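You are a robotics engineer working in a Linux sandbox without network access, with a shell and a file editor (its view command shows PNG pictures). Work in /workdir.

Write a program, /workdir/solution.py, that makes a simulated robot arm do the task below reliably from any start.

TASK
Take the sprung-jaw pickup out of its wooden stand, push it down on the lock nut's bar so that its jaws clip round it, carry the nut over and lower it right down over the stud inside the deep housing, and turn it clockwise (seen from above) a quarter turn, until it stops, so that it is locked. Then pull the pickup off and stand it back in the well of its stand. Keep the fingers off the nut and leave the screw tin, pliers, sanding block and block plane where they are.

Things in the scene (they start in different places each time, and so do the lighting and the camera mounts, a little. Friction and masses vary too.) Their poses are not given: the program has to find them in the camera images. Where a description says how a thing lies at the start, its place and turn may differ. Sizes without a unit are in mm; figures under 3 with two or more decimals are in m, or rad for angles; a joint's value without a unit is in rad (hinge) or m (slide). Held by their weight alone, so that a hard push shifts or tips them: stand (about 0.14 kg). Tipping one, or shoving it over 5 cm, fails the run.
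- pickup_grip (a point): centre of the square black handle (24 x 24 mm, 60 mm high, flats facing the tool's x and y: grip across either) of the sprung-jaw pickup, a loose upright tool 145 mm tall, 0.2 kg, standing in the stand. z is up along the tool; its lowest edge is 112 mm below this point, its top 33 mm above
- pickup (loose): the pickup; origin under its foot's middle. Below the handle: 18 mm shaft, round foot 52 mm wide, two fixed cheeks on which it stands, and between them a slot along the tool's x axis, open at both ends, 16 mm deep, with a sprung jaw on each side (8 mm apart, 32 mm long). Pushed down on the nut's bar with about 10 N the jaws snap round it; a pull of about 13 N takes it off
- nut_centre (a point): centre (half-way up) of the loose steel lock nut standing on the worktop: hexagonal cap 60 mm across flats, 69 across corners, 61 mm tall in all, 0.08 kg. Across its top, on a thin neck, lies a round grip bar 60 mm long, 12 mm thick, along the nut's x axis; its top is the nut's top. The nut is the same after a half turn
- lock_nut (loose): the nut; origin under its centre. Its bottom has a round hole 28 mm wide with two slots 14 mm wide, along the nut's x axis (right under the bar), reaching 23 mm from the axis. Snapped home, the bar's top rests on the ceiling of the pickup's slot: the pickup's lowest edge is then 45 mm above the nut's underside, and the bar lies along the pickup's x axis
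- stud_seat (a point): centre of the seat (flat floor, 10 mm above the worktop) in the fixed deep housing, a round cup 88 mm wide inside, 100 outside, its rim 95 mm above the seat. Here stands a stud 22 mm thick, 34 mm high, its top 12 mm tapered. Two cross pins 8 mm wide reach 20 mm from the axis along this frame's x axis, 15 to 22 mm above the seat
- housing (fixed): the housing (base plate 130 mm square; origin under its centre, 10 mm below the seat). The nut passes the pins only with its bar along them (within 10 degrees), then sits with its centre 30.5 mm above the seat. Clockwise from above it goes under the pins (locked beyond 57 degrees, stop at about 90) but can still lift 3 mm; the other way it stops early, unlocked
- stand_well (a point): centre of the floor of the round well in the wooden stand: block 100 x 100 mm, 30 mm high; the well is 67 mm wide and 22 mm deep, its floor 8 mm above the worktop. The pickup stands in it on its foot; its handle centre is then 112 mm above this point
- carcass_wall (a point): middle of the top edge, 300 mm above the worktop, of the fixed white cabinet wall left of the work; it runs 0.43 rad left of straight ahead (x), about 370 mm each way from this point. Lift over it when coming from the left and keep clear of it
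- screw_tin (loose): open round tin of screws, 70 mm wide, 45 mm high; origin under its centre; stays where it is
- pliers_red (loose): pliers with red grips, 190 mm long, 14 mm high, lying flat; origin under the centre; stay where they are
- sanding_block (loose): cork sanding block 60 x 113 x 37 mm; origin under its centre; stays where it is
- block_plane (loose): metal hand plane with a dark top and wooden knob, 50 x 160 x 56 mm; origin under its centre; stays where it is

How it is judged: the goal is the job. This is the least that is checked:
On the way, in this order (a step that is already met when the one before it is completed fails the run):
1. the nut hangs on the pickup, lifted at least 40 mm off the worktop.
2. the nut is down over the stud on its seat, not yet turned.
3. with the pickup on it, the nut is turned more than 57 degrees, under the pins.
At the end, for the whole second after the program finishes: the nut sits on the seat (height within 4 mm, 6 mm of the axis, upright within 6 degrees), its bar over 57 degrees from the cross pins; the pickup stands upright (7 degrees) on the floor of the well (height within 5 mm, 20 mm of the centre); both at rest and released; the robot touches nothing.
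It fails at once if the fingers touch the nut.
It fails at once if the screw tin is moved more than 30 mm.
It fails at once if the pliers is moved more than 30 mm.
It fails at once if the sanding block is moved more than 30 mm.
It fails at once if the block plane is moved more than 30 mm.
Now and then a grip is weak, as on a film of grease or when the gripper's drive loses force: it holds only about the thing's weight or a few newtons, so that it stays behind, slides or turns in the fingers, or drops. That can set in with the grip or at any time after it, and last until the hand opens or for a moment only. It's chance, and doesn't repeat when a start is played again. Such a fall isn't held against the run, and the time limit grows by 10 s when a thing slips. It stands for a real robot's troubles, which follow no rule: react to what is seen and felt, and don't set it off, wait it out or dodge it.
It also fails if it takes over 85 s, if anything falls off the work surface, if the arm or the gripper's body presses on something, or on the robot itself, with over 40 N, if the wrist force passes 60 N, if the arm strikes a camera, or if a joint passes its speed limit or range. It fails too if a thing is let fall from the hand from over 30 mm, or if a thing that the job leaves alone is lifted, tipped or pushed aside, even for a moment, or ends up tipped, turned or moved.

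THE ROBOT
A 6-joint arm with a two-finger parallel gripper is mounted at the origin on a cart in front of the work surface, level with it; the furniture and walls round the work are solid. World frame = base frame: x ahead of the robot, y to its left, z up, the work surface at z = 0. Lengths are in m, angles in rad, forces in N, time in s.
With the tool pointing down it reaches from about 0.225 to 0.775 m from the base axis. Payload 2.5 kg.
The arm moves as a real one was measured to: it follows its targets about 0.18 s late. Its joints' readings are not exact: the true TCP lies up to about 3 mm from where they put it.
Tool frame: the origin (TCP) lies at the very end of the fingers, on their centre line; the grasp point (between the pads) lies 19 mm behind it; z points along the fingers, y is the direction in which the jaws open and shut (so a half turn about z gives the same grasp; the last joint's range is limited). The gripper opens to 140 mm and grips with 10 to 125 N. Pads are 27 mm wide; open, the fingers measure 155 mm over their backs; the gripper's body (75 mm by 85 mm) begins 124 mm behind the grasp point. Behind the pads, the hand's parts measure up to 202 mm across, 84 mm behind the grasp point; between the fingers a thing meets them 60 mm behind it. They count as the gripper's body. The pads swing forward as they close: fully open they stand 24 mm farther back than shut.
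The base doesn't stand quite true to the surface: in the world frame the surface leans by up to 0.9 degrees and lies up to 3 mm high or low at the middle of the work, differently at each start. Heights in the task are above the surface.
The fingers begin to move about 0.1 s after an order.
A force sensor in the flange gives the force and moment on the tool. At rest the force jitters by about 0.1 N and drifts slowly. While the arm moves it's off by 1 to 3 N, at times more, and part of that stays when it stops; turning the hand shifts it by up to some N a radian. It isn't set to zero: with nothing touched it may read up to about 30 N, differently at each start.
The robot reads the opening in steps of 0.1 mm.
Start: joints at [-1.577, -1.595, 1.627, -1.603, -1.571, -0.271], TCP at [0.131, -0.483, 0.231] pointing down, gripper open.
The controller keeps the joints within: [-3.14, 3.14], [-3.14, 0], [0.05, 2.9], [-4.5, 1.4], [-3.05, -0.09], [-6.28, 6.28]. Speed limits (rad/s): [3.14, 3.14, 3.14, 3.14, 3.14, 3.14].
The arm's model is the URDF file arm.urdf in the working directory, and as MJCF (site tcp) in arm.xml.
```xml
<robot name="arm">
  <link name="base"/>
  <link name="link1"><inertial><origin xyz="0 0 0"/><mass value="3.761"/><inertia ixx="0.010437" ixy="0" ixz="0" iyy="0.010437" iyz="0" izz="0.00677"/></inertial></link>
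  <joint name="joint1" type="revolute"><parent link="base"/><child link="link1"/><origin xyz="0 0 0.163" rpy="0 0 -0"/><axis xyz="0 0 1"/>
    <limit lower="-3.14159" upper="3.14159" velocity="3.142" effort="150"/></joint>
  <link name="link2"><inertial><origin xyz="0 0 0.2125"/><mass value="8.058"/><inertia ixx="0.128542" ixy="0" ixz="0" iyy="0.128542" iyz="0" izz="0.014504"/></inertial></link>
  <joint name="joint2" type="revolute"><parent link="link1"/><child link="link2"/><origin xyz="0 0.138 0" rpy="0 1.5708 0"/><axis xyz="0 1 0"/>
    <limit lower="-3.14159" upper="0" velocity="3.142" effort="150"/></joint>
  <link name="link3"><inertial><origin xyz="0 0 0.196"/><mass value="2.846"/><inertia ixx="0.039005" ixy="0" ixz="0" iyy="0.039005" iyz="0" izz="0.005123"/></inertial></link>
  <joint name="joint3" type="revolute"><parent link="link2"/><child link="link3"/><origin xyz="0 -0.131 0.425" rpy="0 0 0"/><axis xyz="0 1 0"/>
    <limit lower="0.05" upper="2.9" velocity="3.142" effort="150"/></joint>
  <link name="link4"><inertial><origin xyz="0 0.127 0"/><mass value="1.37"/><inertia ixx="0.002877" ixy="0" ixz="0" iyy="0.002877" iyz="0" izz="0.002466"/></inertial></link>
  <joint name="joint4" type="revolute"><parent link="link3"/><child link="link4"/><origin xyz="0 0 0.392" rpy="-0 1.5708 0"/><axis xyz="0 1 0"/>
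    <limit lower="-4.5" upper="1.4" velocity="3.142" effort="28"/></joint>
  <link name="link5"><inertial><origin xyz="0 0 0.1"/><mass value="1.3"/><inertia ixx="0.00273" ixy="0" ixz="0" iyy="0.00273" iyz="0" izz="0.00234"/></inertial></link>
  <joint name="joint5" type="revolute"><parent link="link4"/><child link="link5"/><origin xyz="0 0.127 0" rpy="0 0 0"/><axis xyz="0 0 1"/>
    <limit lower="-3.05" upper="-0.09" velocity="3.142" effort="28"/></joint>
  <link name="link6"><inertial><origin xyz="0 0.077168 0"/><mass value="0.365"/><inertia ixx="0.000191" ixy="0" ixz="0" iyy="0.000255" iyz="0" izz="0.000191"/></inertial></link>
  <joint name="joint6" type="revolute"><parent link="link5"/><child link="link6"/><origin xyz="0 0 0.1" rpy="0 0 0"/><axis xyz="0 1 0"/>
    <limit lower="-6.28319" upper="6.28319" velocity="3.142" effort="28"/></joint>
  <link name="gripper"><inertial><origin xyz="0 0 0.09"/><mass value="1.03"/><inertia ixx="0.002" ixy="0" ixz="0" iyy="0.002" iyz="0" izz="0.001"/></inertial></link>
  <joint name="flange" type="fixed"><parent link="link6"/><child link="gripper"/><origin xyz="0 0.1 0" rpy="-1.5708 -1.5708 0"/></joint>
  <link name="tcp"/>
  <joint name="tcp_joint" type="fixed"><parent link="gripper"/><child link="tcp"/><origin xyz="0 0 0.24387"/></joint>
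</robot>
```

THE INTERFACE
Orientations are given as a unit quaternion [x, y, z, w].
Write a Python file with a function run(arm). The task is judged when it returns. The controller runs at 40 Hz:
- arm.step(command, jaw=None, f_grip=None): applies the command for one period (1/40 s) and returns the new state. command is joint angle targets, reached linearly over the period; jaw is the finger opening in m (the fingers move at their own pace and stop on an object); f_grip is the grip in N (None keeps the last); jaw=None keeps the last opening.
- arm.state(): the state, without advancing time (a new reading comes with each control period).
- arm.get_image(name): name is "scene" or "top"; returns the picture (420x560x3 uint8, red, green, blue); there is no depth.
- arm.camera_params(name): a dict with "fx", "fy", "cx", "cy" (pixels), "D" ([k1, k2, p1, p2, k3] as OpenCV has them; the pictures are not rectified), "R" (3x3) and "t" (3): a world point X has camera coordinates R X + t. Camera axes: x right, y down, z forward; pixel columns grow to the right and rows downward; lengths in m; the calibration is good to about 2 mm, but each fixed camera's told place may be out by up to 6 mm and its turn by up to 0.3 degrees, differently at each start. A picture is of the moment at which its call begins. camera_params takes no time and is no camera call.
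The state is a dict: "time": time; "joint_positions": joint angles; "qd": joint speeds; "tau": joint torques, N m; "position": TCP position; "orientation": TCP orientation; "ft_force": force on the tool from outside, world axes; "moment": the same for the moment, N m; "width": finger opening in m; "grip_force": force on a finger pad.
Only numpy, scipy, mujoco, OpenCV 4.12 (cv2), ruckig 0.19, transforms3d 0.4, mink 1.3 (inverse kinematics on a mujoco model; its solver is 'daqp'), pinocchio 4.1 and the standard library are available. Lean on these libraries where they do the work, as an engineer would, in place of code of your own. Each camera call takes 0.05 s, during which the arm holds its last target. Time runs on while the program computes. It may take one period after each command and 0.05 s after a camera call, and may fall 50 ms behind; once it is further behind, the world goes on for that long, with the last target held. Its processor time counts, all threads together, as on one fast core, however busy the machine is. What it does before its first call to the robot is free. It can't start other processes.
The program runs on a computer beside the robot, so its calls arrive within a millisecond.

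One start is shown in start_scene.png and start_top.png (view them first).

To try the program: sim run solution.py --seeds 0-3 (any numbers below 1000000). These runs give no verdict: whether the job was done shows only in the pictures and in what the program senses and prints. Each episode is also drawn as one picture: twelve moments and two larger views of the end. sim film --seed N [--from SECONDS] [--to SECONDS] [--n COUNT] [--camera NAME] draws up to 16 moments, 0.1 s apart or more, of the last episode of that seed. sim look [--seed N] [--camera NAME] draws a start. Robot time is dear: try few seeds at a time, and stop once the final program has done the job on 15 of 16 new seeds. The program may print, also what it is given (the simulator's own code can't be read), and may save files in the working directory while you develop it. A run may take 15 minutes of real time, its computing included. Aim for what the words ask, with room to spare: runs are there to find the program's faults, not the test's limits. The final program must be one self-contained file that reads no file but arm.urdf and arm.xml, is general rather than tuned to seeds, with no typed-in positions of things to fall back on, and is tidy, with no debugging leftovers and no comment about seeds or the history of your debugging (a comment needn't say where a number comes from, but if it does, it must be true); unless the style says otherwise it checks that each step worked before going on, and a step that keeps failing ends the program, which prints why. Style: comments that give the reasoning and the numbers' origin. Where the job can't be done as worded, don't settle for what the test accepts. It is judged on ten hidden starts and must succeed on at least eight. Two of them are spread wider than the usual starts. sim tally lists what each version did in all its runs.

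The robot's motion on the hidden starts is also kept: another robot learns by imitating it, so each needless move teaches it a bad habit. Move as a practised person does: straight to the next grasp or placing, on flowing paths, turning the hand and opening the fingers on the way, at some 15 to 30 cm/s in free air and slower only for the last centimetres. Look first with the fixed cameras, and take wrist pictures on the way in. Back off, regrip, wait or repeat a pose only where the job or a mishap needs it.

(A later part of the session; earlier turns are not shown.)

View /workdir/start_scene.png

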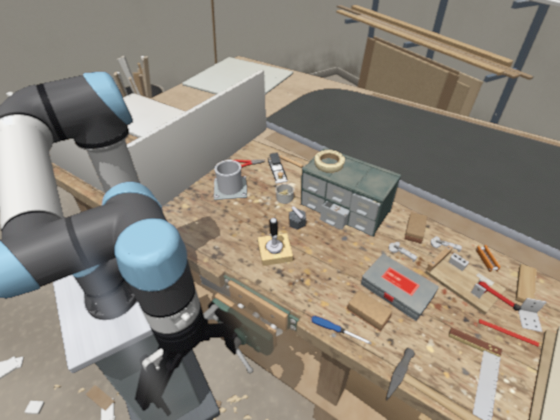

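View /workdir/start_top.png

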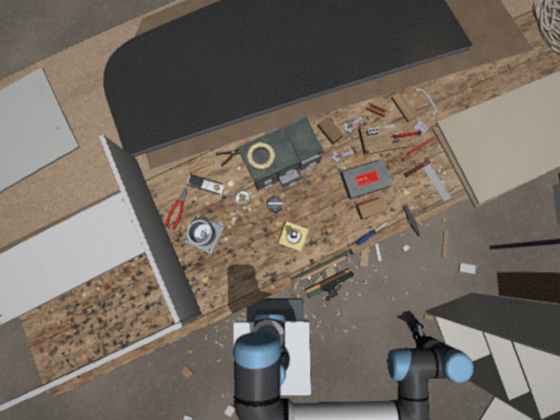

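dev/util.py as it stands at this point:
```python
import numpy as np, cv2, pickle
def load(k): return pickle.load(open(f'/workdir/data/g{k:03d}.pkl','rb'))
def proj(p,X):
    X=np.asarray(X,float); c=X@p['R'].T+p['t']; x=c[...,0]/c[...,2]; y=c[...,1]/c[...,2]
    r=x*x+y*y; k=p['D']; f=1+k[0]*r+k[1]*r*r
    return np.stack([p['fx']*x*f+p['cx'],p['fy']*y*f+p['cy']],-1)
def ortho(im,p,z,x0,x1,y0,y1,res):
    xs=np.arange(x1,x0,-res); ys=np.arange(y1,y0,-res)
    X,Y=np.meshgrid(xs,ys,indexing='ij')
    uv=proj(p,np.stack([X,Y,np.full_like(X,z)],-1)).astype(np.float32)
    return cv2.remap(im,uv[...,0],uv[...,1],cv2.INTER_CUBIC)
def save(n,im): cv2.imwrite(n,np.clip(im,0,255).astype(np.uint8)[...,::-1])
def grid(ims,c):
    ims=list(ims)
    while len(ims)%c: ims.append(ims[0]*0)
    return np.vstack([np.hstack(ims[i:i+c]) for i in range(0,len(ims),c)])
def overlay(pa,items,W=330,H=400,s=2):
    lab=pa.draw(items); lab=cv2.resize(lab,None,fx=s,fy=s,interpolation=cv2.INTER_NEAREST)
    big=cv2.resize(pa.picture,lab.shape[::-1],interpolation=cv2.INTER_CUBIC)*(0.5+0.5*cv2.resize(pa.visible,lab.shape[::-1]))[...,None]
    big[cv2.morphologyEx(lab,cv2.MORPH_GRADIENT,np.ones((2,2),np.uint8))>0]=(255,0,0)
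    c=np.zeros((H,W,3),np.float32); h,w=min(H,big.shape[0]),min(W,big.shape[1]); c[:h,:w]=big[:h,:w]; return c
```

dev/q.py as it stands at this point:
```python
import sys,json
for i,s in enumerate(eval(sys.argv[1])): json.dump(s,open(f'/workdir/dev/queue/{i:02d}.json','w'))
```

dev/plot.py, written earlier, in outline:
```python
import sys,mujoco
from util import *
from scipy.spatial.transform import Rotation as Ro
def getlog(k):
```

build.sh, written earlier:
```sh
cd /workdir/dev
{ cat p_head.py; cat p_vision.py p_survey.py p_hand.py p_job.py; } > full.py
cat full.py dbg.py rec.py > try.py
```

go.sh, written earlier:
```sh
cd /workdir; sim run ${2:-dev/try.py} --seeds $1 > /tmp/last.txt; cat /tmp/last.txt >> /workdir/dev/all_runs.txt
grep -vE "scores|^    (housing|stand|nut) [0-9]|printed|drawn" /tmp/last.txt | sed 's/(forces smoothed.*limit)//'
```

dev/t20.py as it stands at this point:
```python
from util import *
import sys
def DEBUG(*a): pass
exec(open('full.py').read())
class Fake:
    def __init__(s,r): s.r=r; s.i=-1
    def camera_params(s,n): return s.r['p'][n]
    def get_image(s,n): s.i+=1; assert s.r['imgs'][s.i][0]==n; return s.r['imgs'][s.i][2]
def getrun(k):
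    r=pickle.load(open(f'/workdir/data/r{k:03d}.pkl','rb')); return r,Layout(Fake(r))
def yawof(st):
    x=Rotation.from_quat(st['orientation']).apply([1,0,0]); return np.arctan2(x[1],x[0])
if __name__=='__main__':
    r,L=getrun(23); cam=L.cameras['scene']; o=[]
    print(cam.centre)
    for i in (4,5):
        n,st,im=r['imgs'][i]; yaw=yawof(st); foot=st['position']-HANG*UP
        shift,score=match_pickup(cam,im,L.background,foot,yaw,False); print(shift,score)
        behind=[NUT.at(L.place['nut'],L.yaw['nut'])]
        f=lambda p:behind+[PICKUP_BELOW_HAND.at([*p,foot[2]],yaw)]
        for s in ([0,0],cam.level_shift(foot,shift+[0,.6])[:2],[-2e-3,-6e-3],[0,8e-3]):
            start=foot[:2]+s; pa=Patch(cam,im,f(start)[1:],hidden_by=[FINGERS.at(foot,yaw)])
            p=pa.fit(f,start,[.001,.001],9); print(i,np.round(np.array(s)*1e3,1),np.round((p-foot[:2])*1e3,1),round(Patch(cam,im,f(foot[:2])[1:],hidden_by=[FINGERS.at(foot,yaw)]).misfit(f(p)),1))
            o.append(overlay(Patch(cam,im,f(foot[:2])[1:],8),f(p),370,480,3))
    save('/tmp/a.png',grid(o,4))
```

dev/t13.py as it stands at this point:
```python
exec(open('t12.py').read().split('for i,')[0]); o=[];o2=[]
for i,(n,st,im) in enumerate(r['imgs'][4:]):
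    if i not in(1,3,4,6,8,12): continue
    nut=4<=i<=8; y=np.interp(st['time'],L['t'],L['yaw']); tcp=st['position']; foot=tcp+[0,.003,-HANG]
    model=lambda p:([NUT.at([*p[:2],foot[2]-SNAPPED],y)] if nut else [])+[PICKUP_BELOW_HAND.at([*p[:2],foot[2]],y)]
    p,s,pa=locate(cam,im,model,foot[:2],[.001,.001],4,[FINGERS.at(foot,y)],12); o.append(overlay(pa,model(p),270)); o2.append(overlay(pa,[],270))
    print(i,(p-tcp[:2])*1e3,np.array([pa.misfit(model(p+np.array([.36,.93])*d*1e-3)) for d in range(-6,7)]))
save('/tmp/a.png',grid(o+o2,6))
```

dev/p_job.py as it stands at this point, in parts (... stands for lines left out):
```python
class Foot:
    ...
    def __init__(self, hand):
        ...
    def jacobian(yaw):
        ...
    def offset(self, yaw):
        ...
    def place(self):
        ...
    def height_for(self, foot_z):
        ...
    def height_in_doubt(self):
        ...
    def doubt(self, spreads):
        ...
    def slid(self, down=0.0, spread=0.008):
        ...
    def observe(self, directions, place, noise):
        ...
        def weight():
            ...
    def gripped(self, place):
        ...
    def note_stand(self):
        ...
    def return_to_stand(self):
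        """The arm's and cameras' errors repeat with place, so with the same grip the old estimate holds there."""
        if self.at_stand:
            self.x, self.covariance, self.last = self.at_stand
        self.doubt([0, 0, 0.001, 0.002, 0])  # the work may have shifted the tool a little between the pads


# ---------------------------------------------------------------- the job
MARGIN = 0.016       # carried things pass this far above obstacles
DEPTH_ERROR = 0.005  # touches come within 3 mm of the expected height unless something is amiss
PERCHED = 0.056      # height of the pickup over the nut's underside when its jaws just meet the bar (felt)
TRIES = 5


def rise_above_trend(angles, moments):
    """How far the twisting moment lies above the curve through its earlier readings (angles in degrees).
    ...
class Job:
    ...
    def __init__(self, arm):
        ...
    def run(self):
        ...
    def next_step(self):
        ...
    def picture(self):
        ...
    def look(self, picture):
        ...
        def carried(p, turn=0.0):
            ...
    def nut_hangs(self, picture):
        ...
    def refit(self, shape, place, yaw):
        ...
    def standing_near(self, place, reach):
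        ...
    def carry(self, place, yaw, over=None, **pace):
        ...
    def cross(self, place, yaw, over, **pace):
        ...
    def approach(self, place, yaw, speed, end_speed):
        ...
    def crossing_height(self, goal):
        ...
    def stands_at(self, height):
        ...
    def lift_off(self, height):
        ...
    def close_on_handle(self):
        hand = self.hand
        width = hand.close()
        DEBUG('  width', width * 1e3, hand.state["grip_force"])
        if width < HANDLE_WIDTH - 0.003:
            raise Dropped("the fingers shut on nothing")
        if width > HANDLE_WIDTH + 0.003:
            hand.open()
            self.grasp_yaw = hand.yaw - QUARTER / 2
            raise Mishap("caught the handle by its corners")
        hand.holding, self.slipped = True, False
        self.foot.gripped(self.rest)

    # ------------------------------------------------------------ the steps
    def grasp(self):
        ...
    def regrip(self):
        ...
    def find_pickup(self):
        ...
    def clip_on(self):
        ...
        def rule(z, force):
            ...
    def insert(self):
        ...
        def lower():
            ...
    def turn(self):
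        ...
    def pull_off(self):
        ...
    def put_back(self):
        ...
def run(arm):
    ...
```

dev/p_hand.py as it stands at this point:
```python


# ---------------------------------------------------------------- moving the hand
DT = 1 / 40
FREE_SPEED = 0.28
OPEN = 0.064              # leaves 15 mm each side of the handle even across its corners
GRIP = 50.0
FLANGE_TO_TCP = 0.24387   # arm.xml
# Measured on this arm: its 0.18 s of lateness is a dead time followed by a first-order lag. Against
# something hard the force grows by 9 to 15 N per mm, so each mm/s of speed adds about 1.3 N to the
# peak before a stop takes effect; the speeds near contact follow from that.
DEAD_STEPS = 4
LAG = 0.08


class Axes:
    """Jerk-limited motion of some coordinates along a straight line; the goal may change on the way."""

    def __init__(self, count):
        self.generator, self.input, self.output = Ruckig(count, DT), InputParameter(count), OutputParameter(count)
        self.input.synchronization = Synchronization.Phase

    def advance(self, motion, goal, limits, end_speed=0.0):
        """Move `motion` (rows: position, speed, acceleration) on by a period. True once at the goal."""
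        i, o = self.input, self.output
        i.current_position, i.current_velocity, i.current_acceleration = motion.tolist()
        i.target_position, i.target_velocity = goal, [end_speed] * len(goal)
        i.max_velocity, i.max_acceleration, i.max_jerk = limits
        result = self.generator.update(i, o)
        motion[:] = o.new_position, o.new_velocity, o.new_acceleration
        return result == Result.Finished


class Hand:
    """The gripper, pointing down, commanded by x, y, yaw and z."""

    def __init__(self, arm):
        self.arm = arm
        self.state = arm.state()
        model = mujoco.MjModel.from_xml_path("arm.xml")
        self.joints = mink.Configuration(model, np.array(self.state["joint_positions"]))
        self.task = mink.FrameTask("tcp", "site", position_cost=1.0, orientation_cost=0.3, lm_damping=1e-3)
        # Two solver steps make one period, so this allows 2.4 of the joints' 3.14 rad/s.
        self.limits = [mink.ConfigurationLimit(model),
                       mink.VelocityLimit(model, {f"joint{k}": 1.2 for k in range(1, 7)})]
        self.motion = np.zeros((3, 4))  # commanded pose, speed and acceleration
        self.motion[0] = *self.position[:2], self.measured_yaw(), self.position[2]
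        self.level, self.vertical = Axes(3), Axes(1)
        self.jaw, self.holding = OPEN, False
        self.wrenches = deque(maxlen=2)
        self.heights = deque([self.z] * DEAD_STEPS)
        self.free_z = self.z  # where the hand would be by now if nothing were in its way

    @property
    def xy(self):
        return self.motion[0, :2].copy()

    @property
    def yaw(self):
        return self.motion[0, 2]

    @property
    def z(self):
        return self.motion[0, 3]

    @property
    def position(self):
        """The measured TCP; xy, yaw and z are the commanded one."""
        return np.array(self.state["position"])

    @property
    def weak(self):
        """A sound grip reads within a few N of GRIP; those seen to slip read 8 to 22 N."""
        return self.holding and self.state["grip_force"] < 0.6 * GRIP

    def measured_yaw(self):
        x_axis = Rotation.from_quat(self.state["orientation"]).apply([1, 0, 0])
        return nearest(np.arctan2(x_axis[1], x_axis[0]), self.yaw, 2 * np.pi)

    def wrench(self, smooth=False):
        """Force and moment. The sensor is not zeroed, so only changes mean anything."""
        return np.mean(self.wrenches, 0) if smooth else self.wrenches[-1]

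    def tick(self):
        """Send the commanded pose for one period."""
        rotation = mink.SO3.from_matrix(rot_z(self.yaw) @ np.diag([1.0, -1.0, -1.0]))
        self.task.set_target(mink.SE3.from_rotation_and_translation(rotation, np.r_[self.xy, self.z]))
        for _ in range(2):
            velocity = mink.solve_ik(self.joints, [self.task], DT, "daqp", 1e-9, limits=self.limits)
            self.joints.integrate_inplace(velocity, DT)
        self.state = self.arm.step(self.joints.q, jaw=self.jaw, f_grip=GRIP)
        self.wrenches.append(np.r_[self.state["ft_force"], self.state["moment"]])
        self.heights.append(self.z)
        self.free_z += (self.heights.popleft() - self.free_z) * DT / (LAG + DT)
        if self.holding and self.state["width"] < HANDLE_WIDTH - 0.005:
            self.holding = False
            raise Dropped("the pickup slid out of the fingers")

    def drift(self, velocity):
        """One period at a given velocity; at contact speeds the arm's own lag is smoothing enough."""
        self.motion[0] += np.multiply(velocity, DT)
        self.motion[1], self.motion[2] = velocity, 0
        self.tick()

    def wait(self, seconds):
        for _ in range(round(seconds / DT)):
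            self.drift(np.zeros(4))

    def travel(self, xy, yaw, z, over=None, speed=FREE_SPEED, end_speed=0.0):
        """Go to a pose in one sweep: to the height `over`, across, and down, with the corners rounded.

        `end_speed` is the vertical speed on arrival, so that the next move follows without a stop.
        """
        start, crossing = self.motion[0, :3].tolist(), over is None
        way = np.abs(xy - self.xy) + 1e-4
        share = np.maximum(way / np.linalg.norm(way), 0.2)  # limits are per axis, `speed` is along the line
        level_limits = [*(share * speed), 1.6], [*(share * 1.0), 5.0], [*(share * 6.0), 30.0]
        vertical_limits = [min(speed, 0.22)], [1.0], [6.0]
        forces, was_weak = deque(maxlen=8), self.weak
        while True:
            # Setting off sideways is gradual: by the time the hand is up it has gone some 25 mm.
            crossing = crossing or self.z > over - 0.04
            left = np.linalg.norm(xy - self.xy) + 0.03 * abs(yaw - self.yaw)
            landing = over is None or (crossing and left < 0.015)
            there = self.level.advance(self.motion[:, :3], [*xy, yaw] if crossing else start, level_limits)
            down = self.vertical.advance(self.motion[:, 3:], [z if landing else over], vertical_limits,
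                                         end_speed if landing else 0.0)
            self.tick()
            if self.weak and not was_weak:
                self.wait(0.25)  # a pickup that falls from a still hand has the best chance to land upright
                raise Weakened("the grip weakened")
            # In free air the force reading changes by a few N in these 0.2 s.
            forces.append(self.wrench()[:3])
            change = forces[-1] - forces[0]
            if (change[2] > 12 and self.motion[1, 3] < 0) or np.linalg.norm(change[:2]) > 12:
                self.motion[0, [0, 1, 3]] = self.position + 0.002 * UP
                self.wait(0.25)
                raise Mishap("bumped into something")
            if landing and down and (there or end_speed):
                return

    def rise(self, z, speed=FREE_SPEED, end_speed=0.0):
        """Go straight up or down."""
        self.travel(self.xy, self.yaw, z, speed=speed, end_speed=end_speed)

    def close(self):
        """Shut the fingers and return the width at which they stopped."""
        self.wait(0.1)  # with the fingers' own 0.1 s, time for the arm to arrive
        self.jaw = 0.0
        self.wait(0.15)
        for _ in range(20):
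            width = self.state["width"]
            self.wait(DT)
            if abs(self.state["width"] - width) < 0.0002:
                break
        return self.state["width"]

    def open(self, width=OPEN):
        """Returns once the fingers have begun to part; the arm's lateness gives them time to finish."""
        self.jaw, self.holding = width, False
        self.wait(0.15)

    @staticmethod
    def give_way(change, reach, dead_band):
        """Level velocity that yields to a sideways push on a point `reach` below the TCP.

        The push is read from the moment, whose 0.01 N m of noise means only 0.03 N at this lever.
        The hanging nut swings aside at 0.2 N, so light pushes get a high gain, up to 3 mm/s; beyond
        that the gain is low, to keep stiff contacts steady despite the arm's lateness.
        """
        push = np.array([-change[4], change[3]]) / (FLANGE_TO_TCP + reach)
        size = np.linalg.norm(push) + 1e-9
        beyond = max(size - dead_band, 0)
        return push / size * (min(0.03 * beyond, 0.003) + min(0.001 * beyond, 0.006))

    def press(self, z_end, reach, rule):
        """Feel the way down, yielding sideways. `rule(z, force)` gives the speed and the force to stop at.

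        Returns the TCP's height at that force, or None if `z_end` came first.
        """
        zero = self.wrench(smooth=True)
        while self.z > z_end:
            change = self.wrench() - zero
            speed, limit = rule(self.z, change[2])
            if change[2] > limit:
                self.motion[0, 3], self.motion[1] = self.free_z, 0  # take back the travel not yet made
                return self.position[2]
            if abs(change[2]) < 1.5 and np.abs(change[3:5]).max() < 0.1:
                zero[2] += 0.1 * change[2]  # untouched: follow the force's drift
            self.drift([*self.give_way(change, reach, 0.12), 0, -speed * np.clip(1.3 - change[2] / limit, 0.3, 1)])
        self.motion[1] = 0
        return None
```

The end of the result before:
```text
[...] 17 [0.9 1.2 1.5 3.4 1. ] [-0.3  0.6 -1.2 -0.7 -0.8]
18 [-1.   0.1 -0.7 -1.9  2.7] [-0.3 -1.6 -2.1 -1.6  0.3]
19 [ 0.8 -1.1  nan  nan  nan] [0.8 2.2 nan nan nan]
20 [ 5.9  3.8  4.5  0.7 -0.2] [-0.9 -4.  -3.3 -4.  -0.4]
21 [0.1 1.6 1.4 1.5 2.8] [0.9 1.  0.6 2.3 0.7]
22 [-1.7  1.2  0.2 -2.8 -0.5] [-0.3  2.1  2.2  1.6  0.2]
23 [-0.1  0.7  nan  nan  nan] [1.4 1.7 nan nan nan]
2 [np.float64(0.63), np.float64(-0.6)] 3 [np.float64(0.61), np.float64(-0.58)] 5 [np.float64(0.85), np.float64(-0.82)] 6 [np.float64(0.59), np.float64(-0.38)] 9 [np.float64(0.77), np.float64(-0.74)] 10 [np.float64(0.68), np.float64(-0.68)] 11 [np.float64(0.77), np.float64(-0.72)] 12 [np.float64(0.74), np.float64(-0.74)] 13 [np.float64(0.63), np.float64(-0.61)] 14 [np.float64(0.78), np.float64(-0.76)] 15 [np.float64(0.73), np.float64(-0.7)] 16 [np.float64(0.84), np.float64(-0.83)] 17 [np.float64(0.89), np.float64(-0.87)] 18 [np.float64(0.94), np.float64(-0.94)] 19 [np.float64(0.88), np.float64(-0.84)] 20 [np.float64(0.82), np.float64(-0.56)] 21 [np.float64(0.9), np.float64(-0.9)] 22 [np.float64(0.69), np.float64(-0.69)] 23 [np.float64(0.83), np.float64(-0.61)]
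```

```bash
cd /workdir/dev && export OPENBLAS_NUM_THREADS=1 && python3 - <<'E'
from util import *
o=[]
for k in (19,23,21):
    r=pickle.load(open(f'/workdir/data/r{k:03d}.pkl','rb')); im=r['imgs'][0][2]
    a=ortho(im,r['p']['top'],0,.1,.95,-.55,.65,.002)
    for x in np.arange(.2,.95,.1): cv2.line(a,(0,int((.95-x)/.002)),(8,int((.95-x)/.002)),(255,0,0))
    for y in np.arange(-.5,.65,.1): cv2.line(a,(int((.65-y)/.002),0),(int((.65-y)/.002),8),(255,0,0)); cv2.putText(a,f'{y:.1f}',(int((.65-y)/.002)-10,20),0,.35,(255,0,0))
    o.append(a)
r=pickle.load(open(f'/workdir/data/r023.pkl','rb')); o.append(ortho(r['imgs'][-1][2],r['p']['top'],0.07,.1,.95,-.55,.65,.002))
save('/tmp/a.png',grid(o,2))
for k in range(3):
    d=load(k); print([float(np.std(np.array(d[n],float),0,ddof=1).mean()) for n in('top','scene')])
E
grep "'housing'" all_runs.txt | cut -c1-170
```

View /tmp/a.png

```text
[2.436200400709765, 0.45634786662053795]
[2.4882748892127893, 0.47466218097569407]
[2.431016227459966, 0.48136845266793005]
    {'housing': ([496.7, 204.1, 1.2], -36), 'stand': ([473.0, -150.8, -0.9], -12), 'pickup': ([476.1, -149.8, -0.9], -23), 'nut': ([476.6, 27.9, 0.1], -33)}
    {'housing': ([554.3, -170.9, 0.2], -14), 'stand': ([494.0, 196.8, 0.6], -8), 'pickup': ([493.2, 195.3, 0.6], -45), 'nut': ([540.0, 63.5, 0.5], -5)}
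    {'housing': ([473.6, 248.9, 2.9], 26), 'stand': ([520.3, -287.1, -1.8], -16), 'pickup': ([519.5, -288.3, -1.8], -38), 'nut': ([516.5, -12.2, 0.6], 27)}
    {'housing': ([537.5, -274.5, 1.3], -10), 'stand': ([568.2, 243.0, -0.5], 16), 'pickup': ([568.8, 242.4, -0.5], -8), 'nut': ([452.4, 98.4, 0.4], -8)}
    {'housing': ([463.4, 181.2, 0.5], 33), 'stand': ([575.6, -95.1, -0.1], 16), 'pickup': ([577.2, -93.6, -0.1], -38), 'nut': ([571.1, 35.6, 0.1], -92)}
    {'housing': ([569.3, -271.8, -2.3], 27), 'stand': ([628.8, 278.4, 1.6], -20), 'pickup': ([633.4, 278.7, 1.6], -15), 'nut': ([646.5, 129.4, 0.6], -33)}
    {'housing': ([397.8, 225.8, -2.8], -30), 'stand': ([470.4, -157.4, 0.7], -18), 'pickup': ([470.7, -159.5, 0.7], -45), 'nut': ([609.5, 44.6, 0.0], -33)}
    {'housing': ([510.1, 199.1, 0.8], -40), 'stand': ([507.3, -168.0, -0.7], -14), 'pickup': ([509.7, -168.7, -0.7], -45), 'nut': ([527.1, -0.8, 0.0], -6)}
    {'housing': ([584.7, 172.4, -0.0], 18), 'stand': ([628.8, -121.8, -0.0], 21), 'pickup': ([628.9, -119.2, -0.0], 30), 'nut': ([524.5, -35.9, -0.0], 64)}
    {'housing': ([520.2, -172.1, -3.0], -13), 'stand': ([611.6, 207.9, 1.6], -27), 'pickup': ([615.0, 209.0, 1.7], -23), 'nut': ([538.2, -38.4, -1.4], -2)}
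    {'housing': ([461.1, 134.9, -0.2], 28), 'stand': ([540.1, -214.3, 1.0], -9), 'pickup': ([542.6, -215.6, 1.0], -38), 'nut': ([604.4, 78.9, 0.3], 26)}
    {'housing': ([547.4, -203.1, -2.0], 9), 'stand': ([567.9, 246.5, 1.5], -8), 'pickup': ([566.2, 245.8, 1.4], -38), 'nut': ([615.5, 83.6, 0.3], 37)}
    {'housing': ([456.1, 240.8, 0.9], 6), 'stand': ([632.2, -155.4, -0.8], -24), 'pickup': ([629.1, -155.2, -0.8], 8), 'nut': ([561.4, 81.7, 0.2], -22)}
    {'housing': ([557.2, 271.9, 1.3], 4), 'stand': ([501.9, -79.9, -1.8], -25), 'pickup': ([505.3, -78.0, -1.8], -30), 'nut': ([529.9, 87.3, -0.3], 15)}
```

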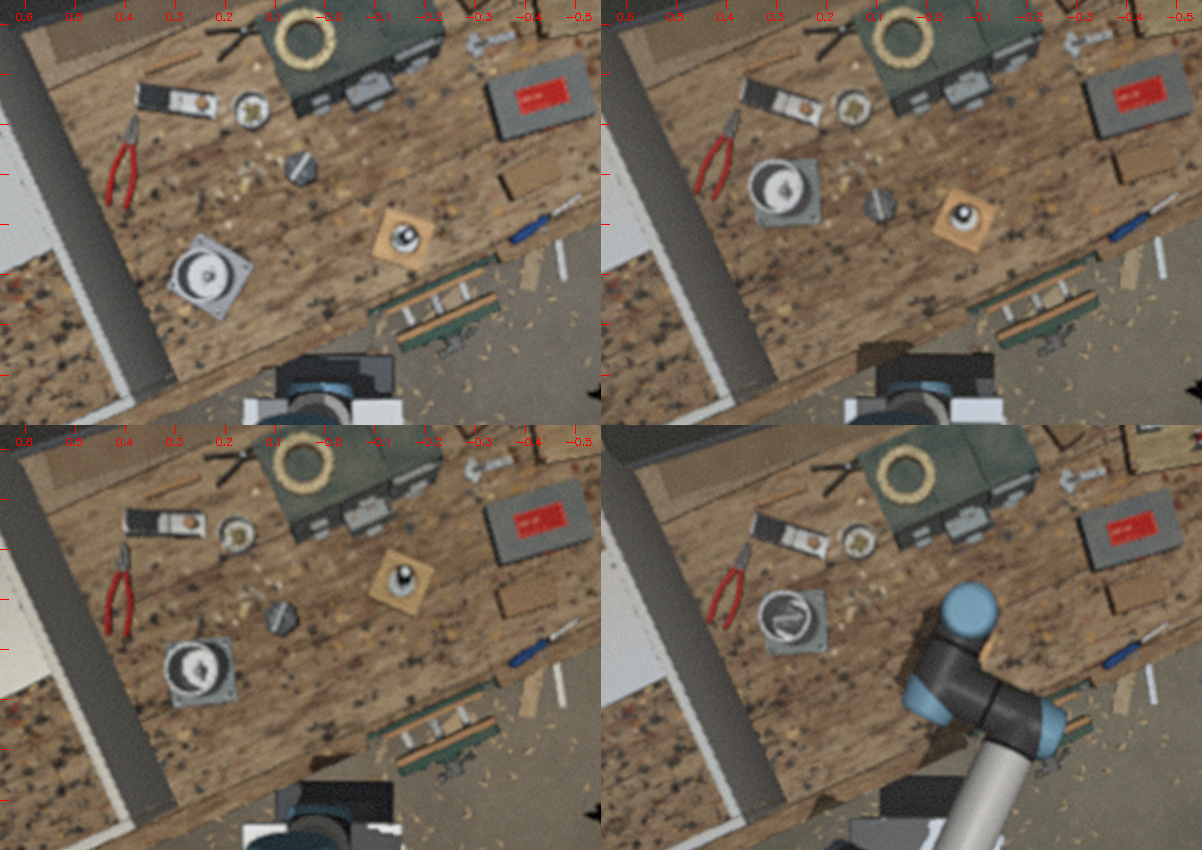

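```bash
cd /workdir/dev && export OPENBLAS_NUM_THREADS=1 && sh build.sh && python3 q.py "[dict(step='insert',t=1.1,n=0,d=0.07), dict(step='put_back',t=1.0,n=0,d=0.07), dict(step='clip_on',t=1.0,n=0,d=0.07), dict(code='self.seat[:2]+=[.0045,-.004]')]" && sh go.sh 20-23
```

```text
seed 20: ran (27.06 s, 0.56 s of it while the program computed)
  peaks : {'wrist_N': 11.79, 'joint_speed': 0.41}
       [spec] {'step': 'clip_on', 't': 1.0, 'n': 0, 'd': 0.07}
    adjust 7.9 1.1
    pins 0.659
    {'housing': ([407.3, 207.4, -2.0], 40), 'stand': ([636.2, -153.0, 1.4], 1), 'pickup': ([635.5, -152.2, 1.4], -23), 'nut': ([560.1, 26.4, -0.1], 8)}
    0.76 grasp
      width 22.94 48.527
    4.31 clip_on
       [inject] {'step': 'clip_on', 't': 1.0, 'n': 0, 'd': 0.07} 5.33
    clip_on: the grip did not hold the pickup
    5.43 regrip
      width 22.94 48.854
    6.18 clip_on
      look [1 0] 1.986 slide -0.3
      slot 0.841
        innovation [ 0.2 -2. ] [] state [-0.5 -1.4 -0.1  0.2 -0.1]
      look [ 0 -1] 1.662 slide -4.7
        innovation [1.2 0.7] [] state [-0.4 -1.   0.2  0.6 -0.1]
      snap -1.011 True 11.821
    10.23 insert
      look [0 0] 1.366 slide 0.0
        innovation [ 0.6 -0.5] [-0.6] state [-0.1 -1.8  1.1  0.2 -0.2]
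      look [0 0] 1.082 slide 0.0
        innovation [ 1.4 -1.3] [-0.7] state [ 1.3 -2.1  0.9 -0.6 -0.2]
      nut 0.509
      seat -1.168 moved [0.1 0.6]
    16.21 turn
      turned 96.762 True
    19.71 pull_off
      pull 5.947
    20.46 put_back
      look [0 0] 1.976 slide 0.0
        innovation [ 0.6 -0.3] [] state [-0.4 -1.5  0.   0.5 -0. ]
      well -0.075
      standing [-5.  -4.5  0. ] 1.624 0.513 50.0 190.0
    log 25
seed 21: ran (24.9 s, 0.53 s of it while the program computed)
  peaks : {'wrist_N': 10.15, 'joint_speed': 0.41}
       [spec] {'code': 'self.seat[:2]+=[.0045,-.004]'}
    adjust 4.4 0.8
    pins 0.457
    {'housing': ([555.2, -164.9, 0.4], -31), 'stand': ([572.4, 241.3, 0.0], -24), 'pickup': ([572.6, 241.7, 0.0], 15), 'nut': ([486.6, 34.4, 0.4], -27)}
    0.72 grasp
      width 22.792 48.827
    5.15 clip_on
      look [-1 -2] 1.583 slide -10.7
      slot 0.678
        innovation [-2.3  3.9] [] state [-1.1  3.6 -0.2 -0.3  0.1]
      look [-1 -1] 1.59 slide -5.3
        innovation [-2.1  4.8] [] state [ 0.4  6.   0.1 -3.3 -0. ]
      snap 2.203 True 10.495
    9.0 insert
      look [ 0 -1] 1.332 slide -4.9
        innovation [ 0.1 -0.5] [-0.8] state [ 1.3  7.  -1.8 -3.8  0.1]
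      look [1 0] 1.53 slide -0.3
        innovation [ 0.8 -2.4] [-1.1] state [ 1.4  6.  -2.2 -3.3  0.1]
      nut 0.508
      seat 0.696 moved [-2.   2.1]
    14.62 turn
      turned 93.19 True
    17.8 pull_off
      pull 6.419
    18.55 put_back
      look [ 1 -3] 1.41 slide -14.7
        innovation [8.7 6.9] [] state [ 3.6  4.6  0.3 -6.3  0.2]
      well 1.057
      standing [-1.9 -1.1  0. ] 1.491 0.498 31.5 167.0
    log 24
seed 22: ran (25.68 s, 0.58 s of it while the program computed)
  peaks : {'wrist_N': 12.02, 'joint_speed': 0.41}
       [spec] {'step': 'put_back', 't': 1.0, 'n': 0, 'd': 0.07}
    adjust 5.2 0.7
    pins 0.492
    {'housing': ([603.1, 252.1, -0.8], 27), 'stand': ([597.9, -155.6, 0.1], 8), 'pickup': ([597.7, -155.6, 0.1], 8), 'nut': ([475.0, 67.0, 0.1], 10)}
    0.78 grasp
      width 22.792 48.607
    4.21 clip_on
      look [ 0 -1] 1.466 slide -4.9
      slot 0.62
        innovation [1.6 1.1] [] state [0.1 0.6 0.2 0.3 0. ]
      look [ 0 -1] 1.365 slide -4.7
        innovation [2.  1.5] [] state [0.8 1.  0.9 0.5 0. ]
      snap 0.651 True 12.059
    8.28 insert
      look [ 0 -1] 1.111 slide -4.7
        innovation [-0.1 -0.3] [1.8] state [0.8 1.3 0.3 0.6 0. ]
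      look [0 0] 1.39 slide 0.0
        innovation [-1.2 -3.3] [1.2] state [ 1.5  0.5 -0.7 -0.4  0.1]
      nut 0.716
      seat -1.523 moved [-0.  -0.1]
    14.23 turn
      turned 93.902 True
    17.46 pull_off
      pull 6.101
    18.21 put_back
       [inject] {'step': 'put_back', 't': 1.0, 'n': 0, 'd': 0.07} 19.23
    the grip weakened on the way
      look [1 8] 1.541 slide 36.5
      look [0 0] 1.604 slide 0.0
        innovation [-1.  -3.9] [] state [ -0.3   0.4 -39.    2.3   0. ]
      well -5.815
      standing [-2.7 -2.8  0. ] 1.449 0.515 57.0 143.0
    log 26
seed 23: ran (31.05 s, 0.35 s of it while the program computed)
  peaks : {'wrist_N': 10.73, 'joint_speed': 0.51}
       [spec] {'step': 'insert', 't': 1.1, 'n': 0, 'd': 0.07}
    adjust 3.6 0.7
    pins 0.509
    {'housing': ([551.2, -245.6, 1.8], -23), 'stand': ([587.6, 300.1, -0.4], -23), 'pickup': ([587.4, 300.0, -0.4], 23), 'nut': ([529.9, 74.8, 0.5], -13)}
    0.55 grasp
      width 25.012 48.581
    5.15 clip_on
    clip_on: the grip did not hold the pickup
    6.38 regrip
      width 22.94 48.586
    7.15 clip_on
      look [ 0 -1] 1.434 slide -5.0
      slot -0.828
        innovation [2.9 0.7] [] state [ 0.5 -0.8  0.7  0.6 -0. ]
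      look [ 0 -1] 1.657 slide -4.8
        innovation [ 0.  -2.4] [] state [ 1.3 -1.4  0.2 -0.3  0.1]
      snap -1.385 True 10.614
    11.38 insert
      look [ 0 -1] 1.386 slide -4.8
        innovation [0.6 1.9] [-0.8] state [ 1.1 -1.6  1.4 -0.2  0.1]
       [inject] {'step': 'insert', 't': 1.1, 'n': 0, 'd': 0.07} 12.5
    the grip weakened on the way
      look [0 6] 1.449 slide 25.8
      look [-1  1] 1.359 slide 4.7
        innovation [-5.9 -2.4] [-0.1] state [ -0.6  -0.7 -31.1   0.9   0.1]
      nut 0.597
      seat 1.197 moved [-0.   0.3]
    17.8 regrip
      width 23.088 48.595
    18.85 turn
      turned 89.242 True
    turn: the grip weakened
    21.55 regrip
      width 24.272 48.601
    22.23 turn
      turned 94.01 True
    23.35 pull_off
      pull 6.975
    24.1 put_back
      look [ 1 -2] 1.393 slide -9.6
        innovation [3.3 3.6] [] state [1.3 0.9 1.6 1.4 0.1]
      well 0.435
      standing [-0.9 -1.5  0. ] 1.356 0.521 54.5 165.0
    log 27
4 run
```

```bash
cd /workdir/dev && export OPENBLAS_NUM_THREADS=1 && python3 - <<'E'
from plot import *
for k in (20,21,24,25,26,27):
    r,L=getlog(k); t=L['t']; dt=np.diff(t); i=np.flatnonzero(dt>.03)
    sp=np.linalg.norm(np.diff(L['cp'],axis=0),axis=1)/.025
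    print(k,round(t[0],2),[(round(float(t[j]),2),round(float(dt[j]-.025),3),int(sp[j-1]*1e3)) for j in i])
E
python3 plot.py 24
```

View /tmp/p.png

```text
20 0.55 [(5.55, 0.05, 60), (6.95, 0.05, 0), (9.57, 0.05, 60), (11.53, 0.05, 0), (21.35, 0.05, 50)]
21 0.52 [(6.47, 0.05, 60), (7.92, 0.05, 0), (10.54, 0.05, 60), (12.14, 0.05, 0), (22.02, 0.05, 50)]
24 0.75 [(5.75, 0.05, 60), (7.12, 0.05, 0), (9.55, 0.05, 60), (11.22, 0.05, 0), (20.93, 0.05, 50)]
25 0.78 [(6.78, 0.05, 60), (8.06, 0.05, 0), (10.78, 0.05, 60), (12.56, 0.05, 0), (23.01, 0.05, 50)]
26 0.81 [(4.81, 0.05, 60), (6.28, 0.05, 0), (8.83, 0.05, 60), (10.56, 0.05, 0), (19.61, 0.05, 0), (21.21, 0.05, 50)]
27 0.57 [(7.75, 0.05, 60), (9.15, 0.05, 0), (11.93, 0.05, 60), (12.88, 0.05, 0), (14.5, 0.05, 0), (27.0, 0.05, 50)]
```

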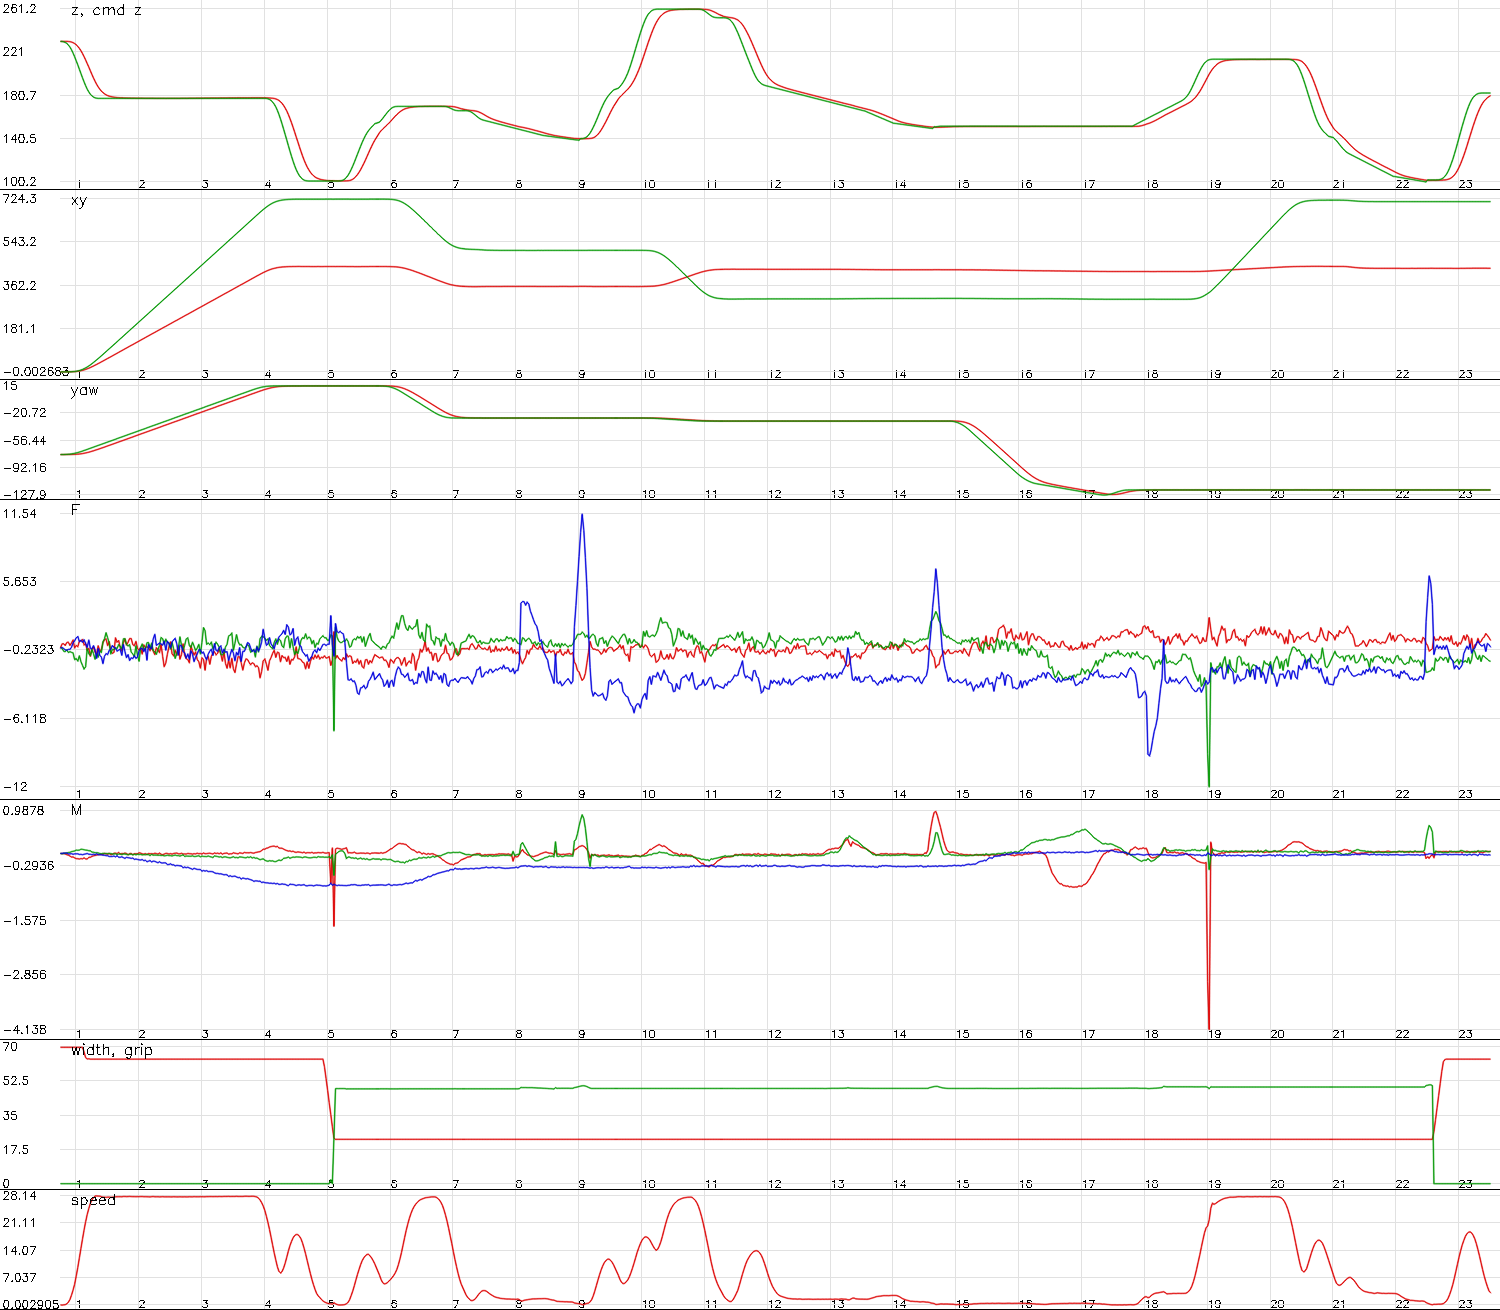

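```bash
cd /workdir/dev && export OPENBLAS_NUM_THREADS=1 && cat > knock.py <<'E'
from plot import *
for k in map(int,sys.argv[1:]):
    r,L=getlog(k); t=L['t']; sp=np.linalg.norm(np.gradient(L['p'],t,axis=0),axis=1); M=L['M'][:,:2]
    d=np.linalg.norm(M[2:]-M[:-2],axis=1); i=np.flatnonzero((d>.35)&(sp[1:-1]>.035))+1
    i=i[np.r_[True,np.diff(i)>6]] if len(i) else i
    # exit from housing
    j=np.argmin(L['yaw'][t>8])+np.sum(t<=8); zs=L['p'][j,2]; e=j+np.argmax(L['p'][j:,2]>zs+.049)
    print(k,'exit lateral %.1f'%(np.linalg.norm(L['p'][e,:2]-L['p'][j,:2])*1e3),[(round(float(t[a]),2),round(float(d[a-1:a+4].max()),1),int(L['p'][a,2]*1e3),int(sp[a]*1e3)) for a in i])
E
python3 knock.py $(seq 9 27)
```

```text
9 exit lateral 15.4 []
10 exit lateral 28.9 [(16.87, 3.2, 199, 196)]
11 exit lateral 12.0 []
12 exit lateral 12.2 []
13 exit lateral 12.3 []
14 exit lateral 23.4 [(18.83, 4.9, 191, 169)]
15 exit lateral 12.8 []
16 exit lateral 0.4 []
17 exit lateral 15.7 []
18 exit lateral 0.2 []
19 exit lateral 15.8 []
20 exit lateral 8.8 []
21 exit lateral 9.3 []
22 exit lateral 12.3 []
23 exit lateral 3.0 [(8.15, 0.4, 170, 80)]
24 exit lateral 33.6 [(18.98, 4.2, 195, 198)]
25 exit lateral 9.3 []
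26 exit lateral 11.0 [(17.93, 1.2, 156, 36), (19.41, 0.8, 213, 270)]
27 exit lateral 15.4 [(12.7, 0.5, 254, 145)]
```

```bash
cd /workdir/dev && export OPENBLAS_NUM_THREADS=1 && python3 - <<'E'
def sub(f,a,b):
    s=open(f).read(); assert s.count(a)==1,(f,a,s.count(a)); open(f,'w').write(s.replace(a,b))
H='p_hand.py'; J='p_job.py'
sub(J,'''MARGIN = 0.016       # carried things pass this far above obstacles
''','')
sub(H,'''OPEN = 0.064 ''','''MARGIN = 0.016            # carried things pass this far above obstacles
OPEN = 0.064 ''')
sub(H,'''            # Setting off sideways is gradual: by the time the hand is up it has gone some 25 mm.
            crossing = crossing or self.z > over - 0.04
''','''            # Set off 0.1 s before the obstacle's height is passed: at this jerk the hand is then only
            # 1 or 2 mm on its way, and the foot has 18 mm of room in the housing.
            crossing = crossing or self.z + 0.1 * self.motion[1, 3] > over - MARGIN
''')
E
sh build.sh && cat > t26.py <<'E'
import os; os.chdir('/workdir')
def DEBUG(*a): pass
exec(open('dev/full.py').read())
class A:
    def __init__(s): s.st=dict(joint_positions=[-1.577,-1.595,1.627,-1.603,-1.571,-.271],position=[.131,-.483,.231],orientation=[1,0,0,0],ft_force=[0,0,0],moment=[0,0,0],width=.024,grip_force=50); s.log=[]
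    def state(s): return s.st
    def step(s,q,**k): s.log.append(h.motion[:2].copy()); return s.st
for z0,v0,over in ((.078,.03,.121),(.09,.06,.166),(.06,.06,.077),(.06,.06,.121),(.11,.06,.121)):
    a=A(); h=Hand(a); h.motion[0]=.5,0,0,z0+.093; h.motion[1,3]=v0
    h.travel(np.array([.5,.3]),0,.15,over+.093); L=np.array(a.log); z=L[:,0,3]-.093; y=L[:,0,1]; n=np.argmax(z>over-.001)
    sp=np.hypot(L[:,1,1],L[:,1,3])
    print(z0,over,'lateral at clear %.1f'%(np.interp(over-MARGIN,z[:n],y[:n])*1e3),'z at 12mm %.1f'%(np.interp(.012,y[:25],z[:25])*1e3),np.round(sp[:24]*100).astype(int))
E
python3 t26.py
```

```text
0.078 0.121 lateral at clear 0.5 z at 12mm 119.5 [ 3  4  5  6  8 10 11 12 13 14 14 13 13 13 12 12 13 15 17 19 22 24 25 26]
0.09 0.166 lateral at clear 0.8 z at 12mm 164.4 [ 6  7  8  9 11 13 15 17 18 19 20 20 20 19 18 17 16 14 13 13 13 15 17 19]
0.06 0.077 lateral at clear 0.0 z at 12mm 75.5 [ 6  7  8  8  9 10 11 13 15 17 19 22 24 25 26 27 28 28 28 28 28 28 28 28]
0.06 0.121 lateral at clear 0.5 z at 12mm 119.7 [ 6  7  8  9 11 13 14 16 17 17 17 17 16 16 14 13 12 12 13 15 17 19 22 24]
0.11 0.121 lateral at clear 0.0 z at 12mm 120.9 [ 6  7  7  7  7  8 10 12 14 17 19 22 24 25 26 27 28 28 28 28 28 28 28 28]
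```

```bash
cd /workdir/dev && export OPENBLAS_NUM_THREADS=1 && python3 - <<'E'
def sub(f,a,b):
    s=open(f).read(); assert s.count(a)==1,(f,a,s.count(a)); open(f,'w').write(s.replace(a,b))
H='p_hand.py'; J='p_job.py'
sub(H,'''            # Set off 0.1 s before the obstacle's height is passed: at this jerk the hand is then only
            # 1 or 2 mm on its way, and the foot has 18 mm of room in the housing.
''','''            # Set off 0.1 s before the obstacle's height is passed: at this jerk that is only 1 mm sideways.
''')
sub(J,'''        self.foot.gripped(self.rest)
''','''        self.foot.gripped(self.rest)
        if hand.weak:
            raise Mishap("the grip is weak from the start")
''')
E
sh build.sh && cat > t27.py <<'E'
import os; os.chdir('/workdir')
def DEBUG(*a): pass
exec(open('dev/full.py').read())
class A:
    st=dict(joint_positions=[-1.577,-1.595,1.627,-1.603,-1.571,-.271],position=[.131,-.483,.231],orientation=[1,0,0,0],ft_force=[0,0,0],moment=[0,0,0],width=.024,grip_force=50)
    def state(s): return s.st
h=Hand(A()); N=[0]; Z=[]
def tick():
    h.wrenches.append(np.zeros(6)); N[0]+=1; Z.append(h.motion[0].copy())
    if N[0]>600: raise RuntimeError('stuck')
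h.tick=tick; rng=np.random.default_rng(0); bad=Counter(); worst=Counter()
P=lambda:np.array([rng.uniform(.35,.7),rng.uniform(-.35,.35)])
def go(name,*a,**k):
    N[0]=0; Z.clear(); s=h.motion[0].copy()
    try: h.travel(*a,**k)
    except Exception as e: bad[name,str(e)[:60]]+=1; h.motion[1:]=0; return
    z=np.array(Z); worst[name,'t']=max(worst[name,'t'],N[0]*DT); worst[name,'under']=max(worst[name,'under'],min(s[3],a[2])-z[:,3].min()); worst[name,'xy']=max(worst[name,'xy'],np.linalg.norm(h.xy-a[0]))
for it in range(1500):
    h.motion[:]=0; h.motion[0]=.131,-.483,-1.3,.231
    go('grasp',P(),rng.uniform(-.8,.8),.101,over=.178); h.wait(DT)
    go('lift',h.xy,h.yaw,.153,speed=.15,end_speed=.06)
    go('cross',P(),h.yaw+rng.uniform(-1.57,1.57),.166,over=.17)
    go('app',h.xy+rng.normal(0,.003,2),h.yaw,.157+rng.normal(0,.002),speed=.06,end_speed=-.015); h.motion[0,3]=.138; h.motion[1]=0
    go('lift2',h.xy,h.yaw,.183,speed=.15,end_speed=.06)
    go('cross2',P(),h.yaw+rng.uniform(-1.57,1.57),.251,over=.259)
    go('app2',h.xy+rng.normal(0,.003,2),h.yaw,.187,speed=.15,end_speed=-.015); h.motion[0,3]=.148; h.motion[1]=0
    go('up1',h.xy,h.yaw,.149+rng.normal(0,.0005)); h.drift([*rng.normal(0,.002,2),-.25,0])
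    go('unwind',h.xy,h.yaw+rng.uniform(.02,.15),h.z); h.drift([*rng.normal(0,.001,2),0,.03]); h.motion[0,3]=.171
    go('cross3',P(),h.yaw,.143,over=.214,end_speed=-.05)
    go('app3',h.xy+rng.normal(0,.005,2),h.yaw,.126+rng.normal(0,.002),speed=.08,end_speed=-.03); h.motion[1]=0
    go('away',h.xy,h.yaw,.183)
print(bad); print({k:round(float(v),4) for k,v in worst.items()})
E
python3 t27.py
```

```text
Counter()
{('grasp', 't'): 4.525, ('grasp', 'under'): 0.0, ('grasp', 'xy'): 0.0, ('lift', 't'): 0.6, ('lift', 'under'): 0.0, ('lift', 'xy'): 0.0, ('cross', 't'): 3.125, ('cross', 'under'): 0.0, ('cross', 'xy'): 0.0, ('app', 't'): 0.425, ('app', 'under'): 0.0004, ('app', 'xy'): 0.0017, ('lift2', 't'): 0.55, ('lift2', 'under'): 0.0, ('lift2', 'xy'): 0.0, ('cross2', 't'): 3.5, ('cross2', 'under'): 0.0, ('cross2', 'xy'): 0.0, ('app2', 't'): 0.725, ('app2', 'under'): 0.0001, ('app2', 'xy'): 0.0, ('up1', 't'): 0.25, ('up1', 'under'): 0.0, ('up1', 'xy'): 0.0, ('unwind', 't'): 0.65, ('unwind', 'under'): 0.0, ('unwind', 'xy'): 0.0, ('cross3', 't'): 3.55, ('cross3', 'under'): 0.0012, ('cross3', 'xy'): 0.0, ('app3', 't'): 0.375, ('app3', 'under'): 0.0007, ('app3', 'xy'): 0.0052, ('away', 't'): 0.7, ('away', 'under'): 0.0, ('away', 'xy'): 0.0}
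```

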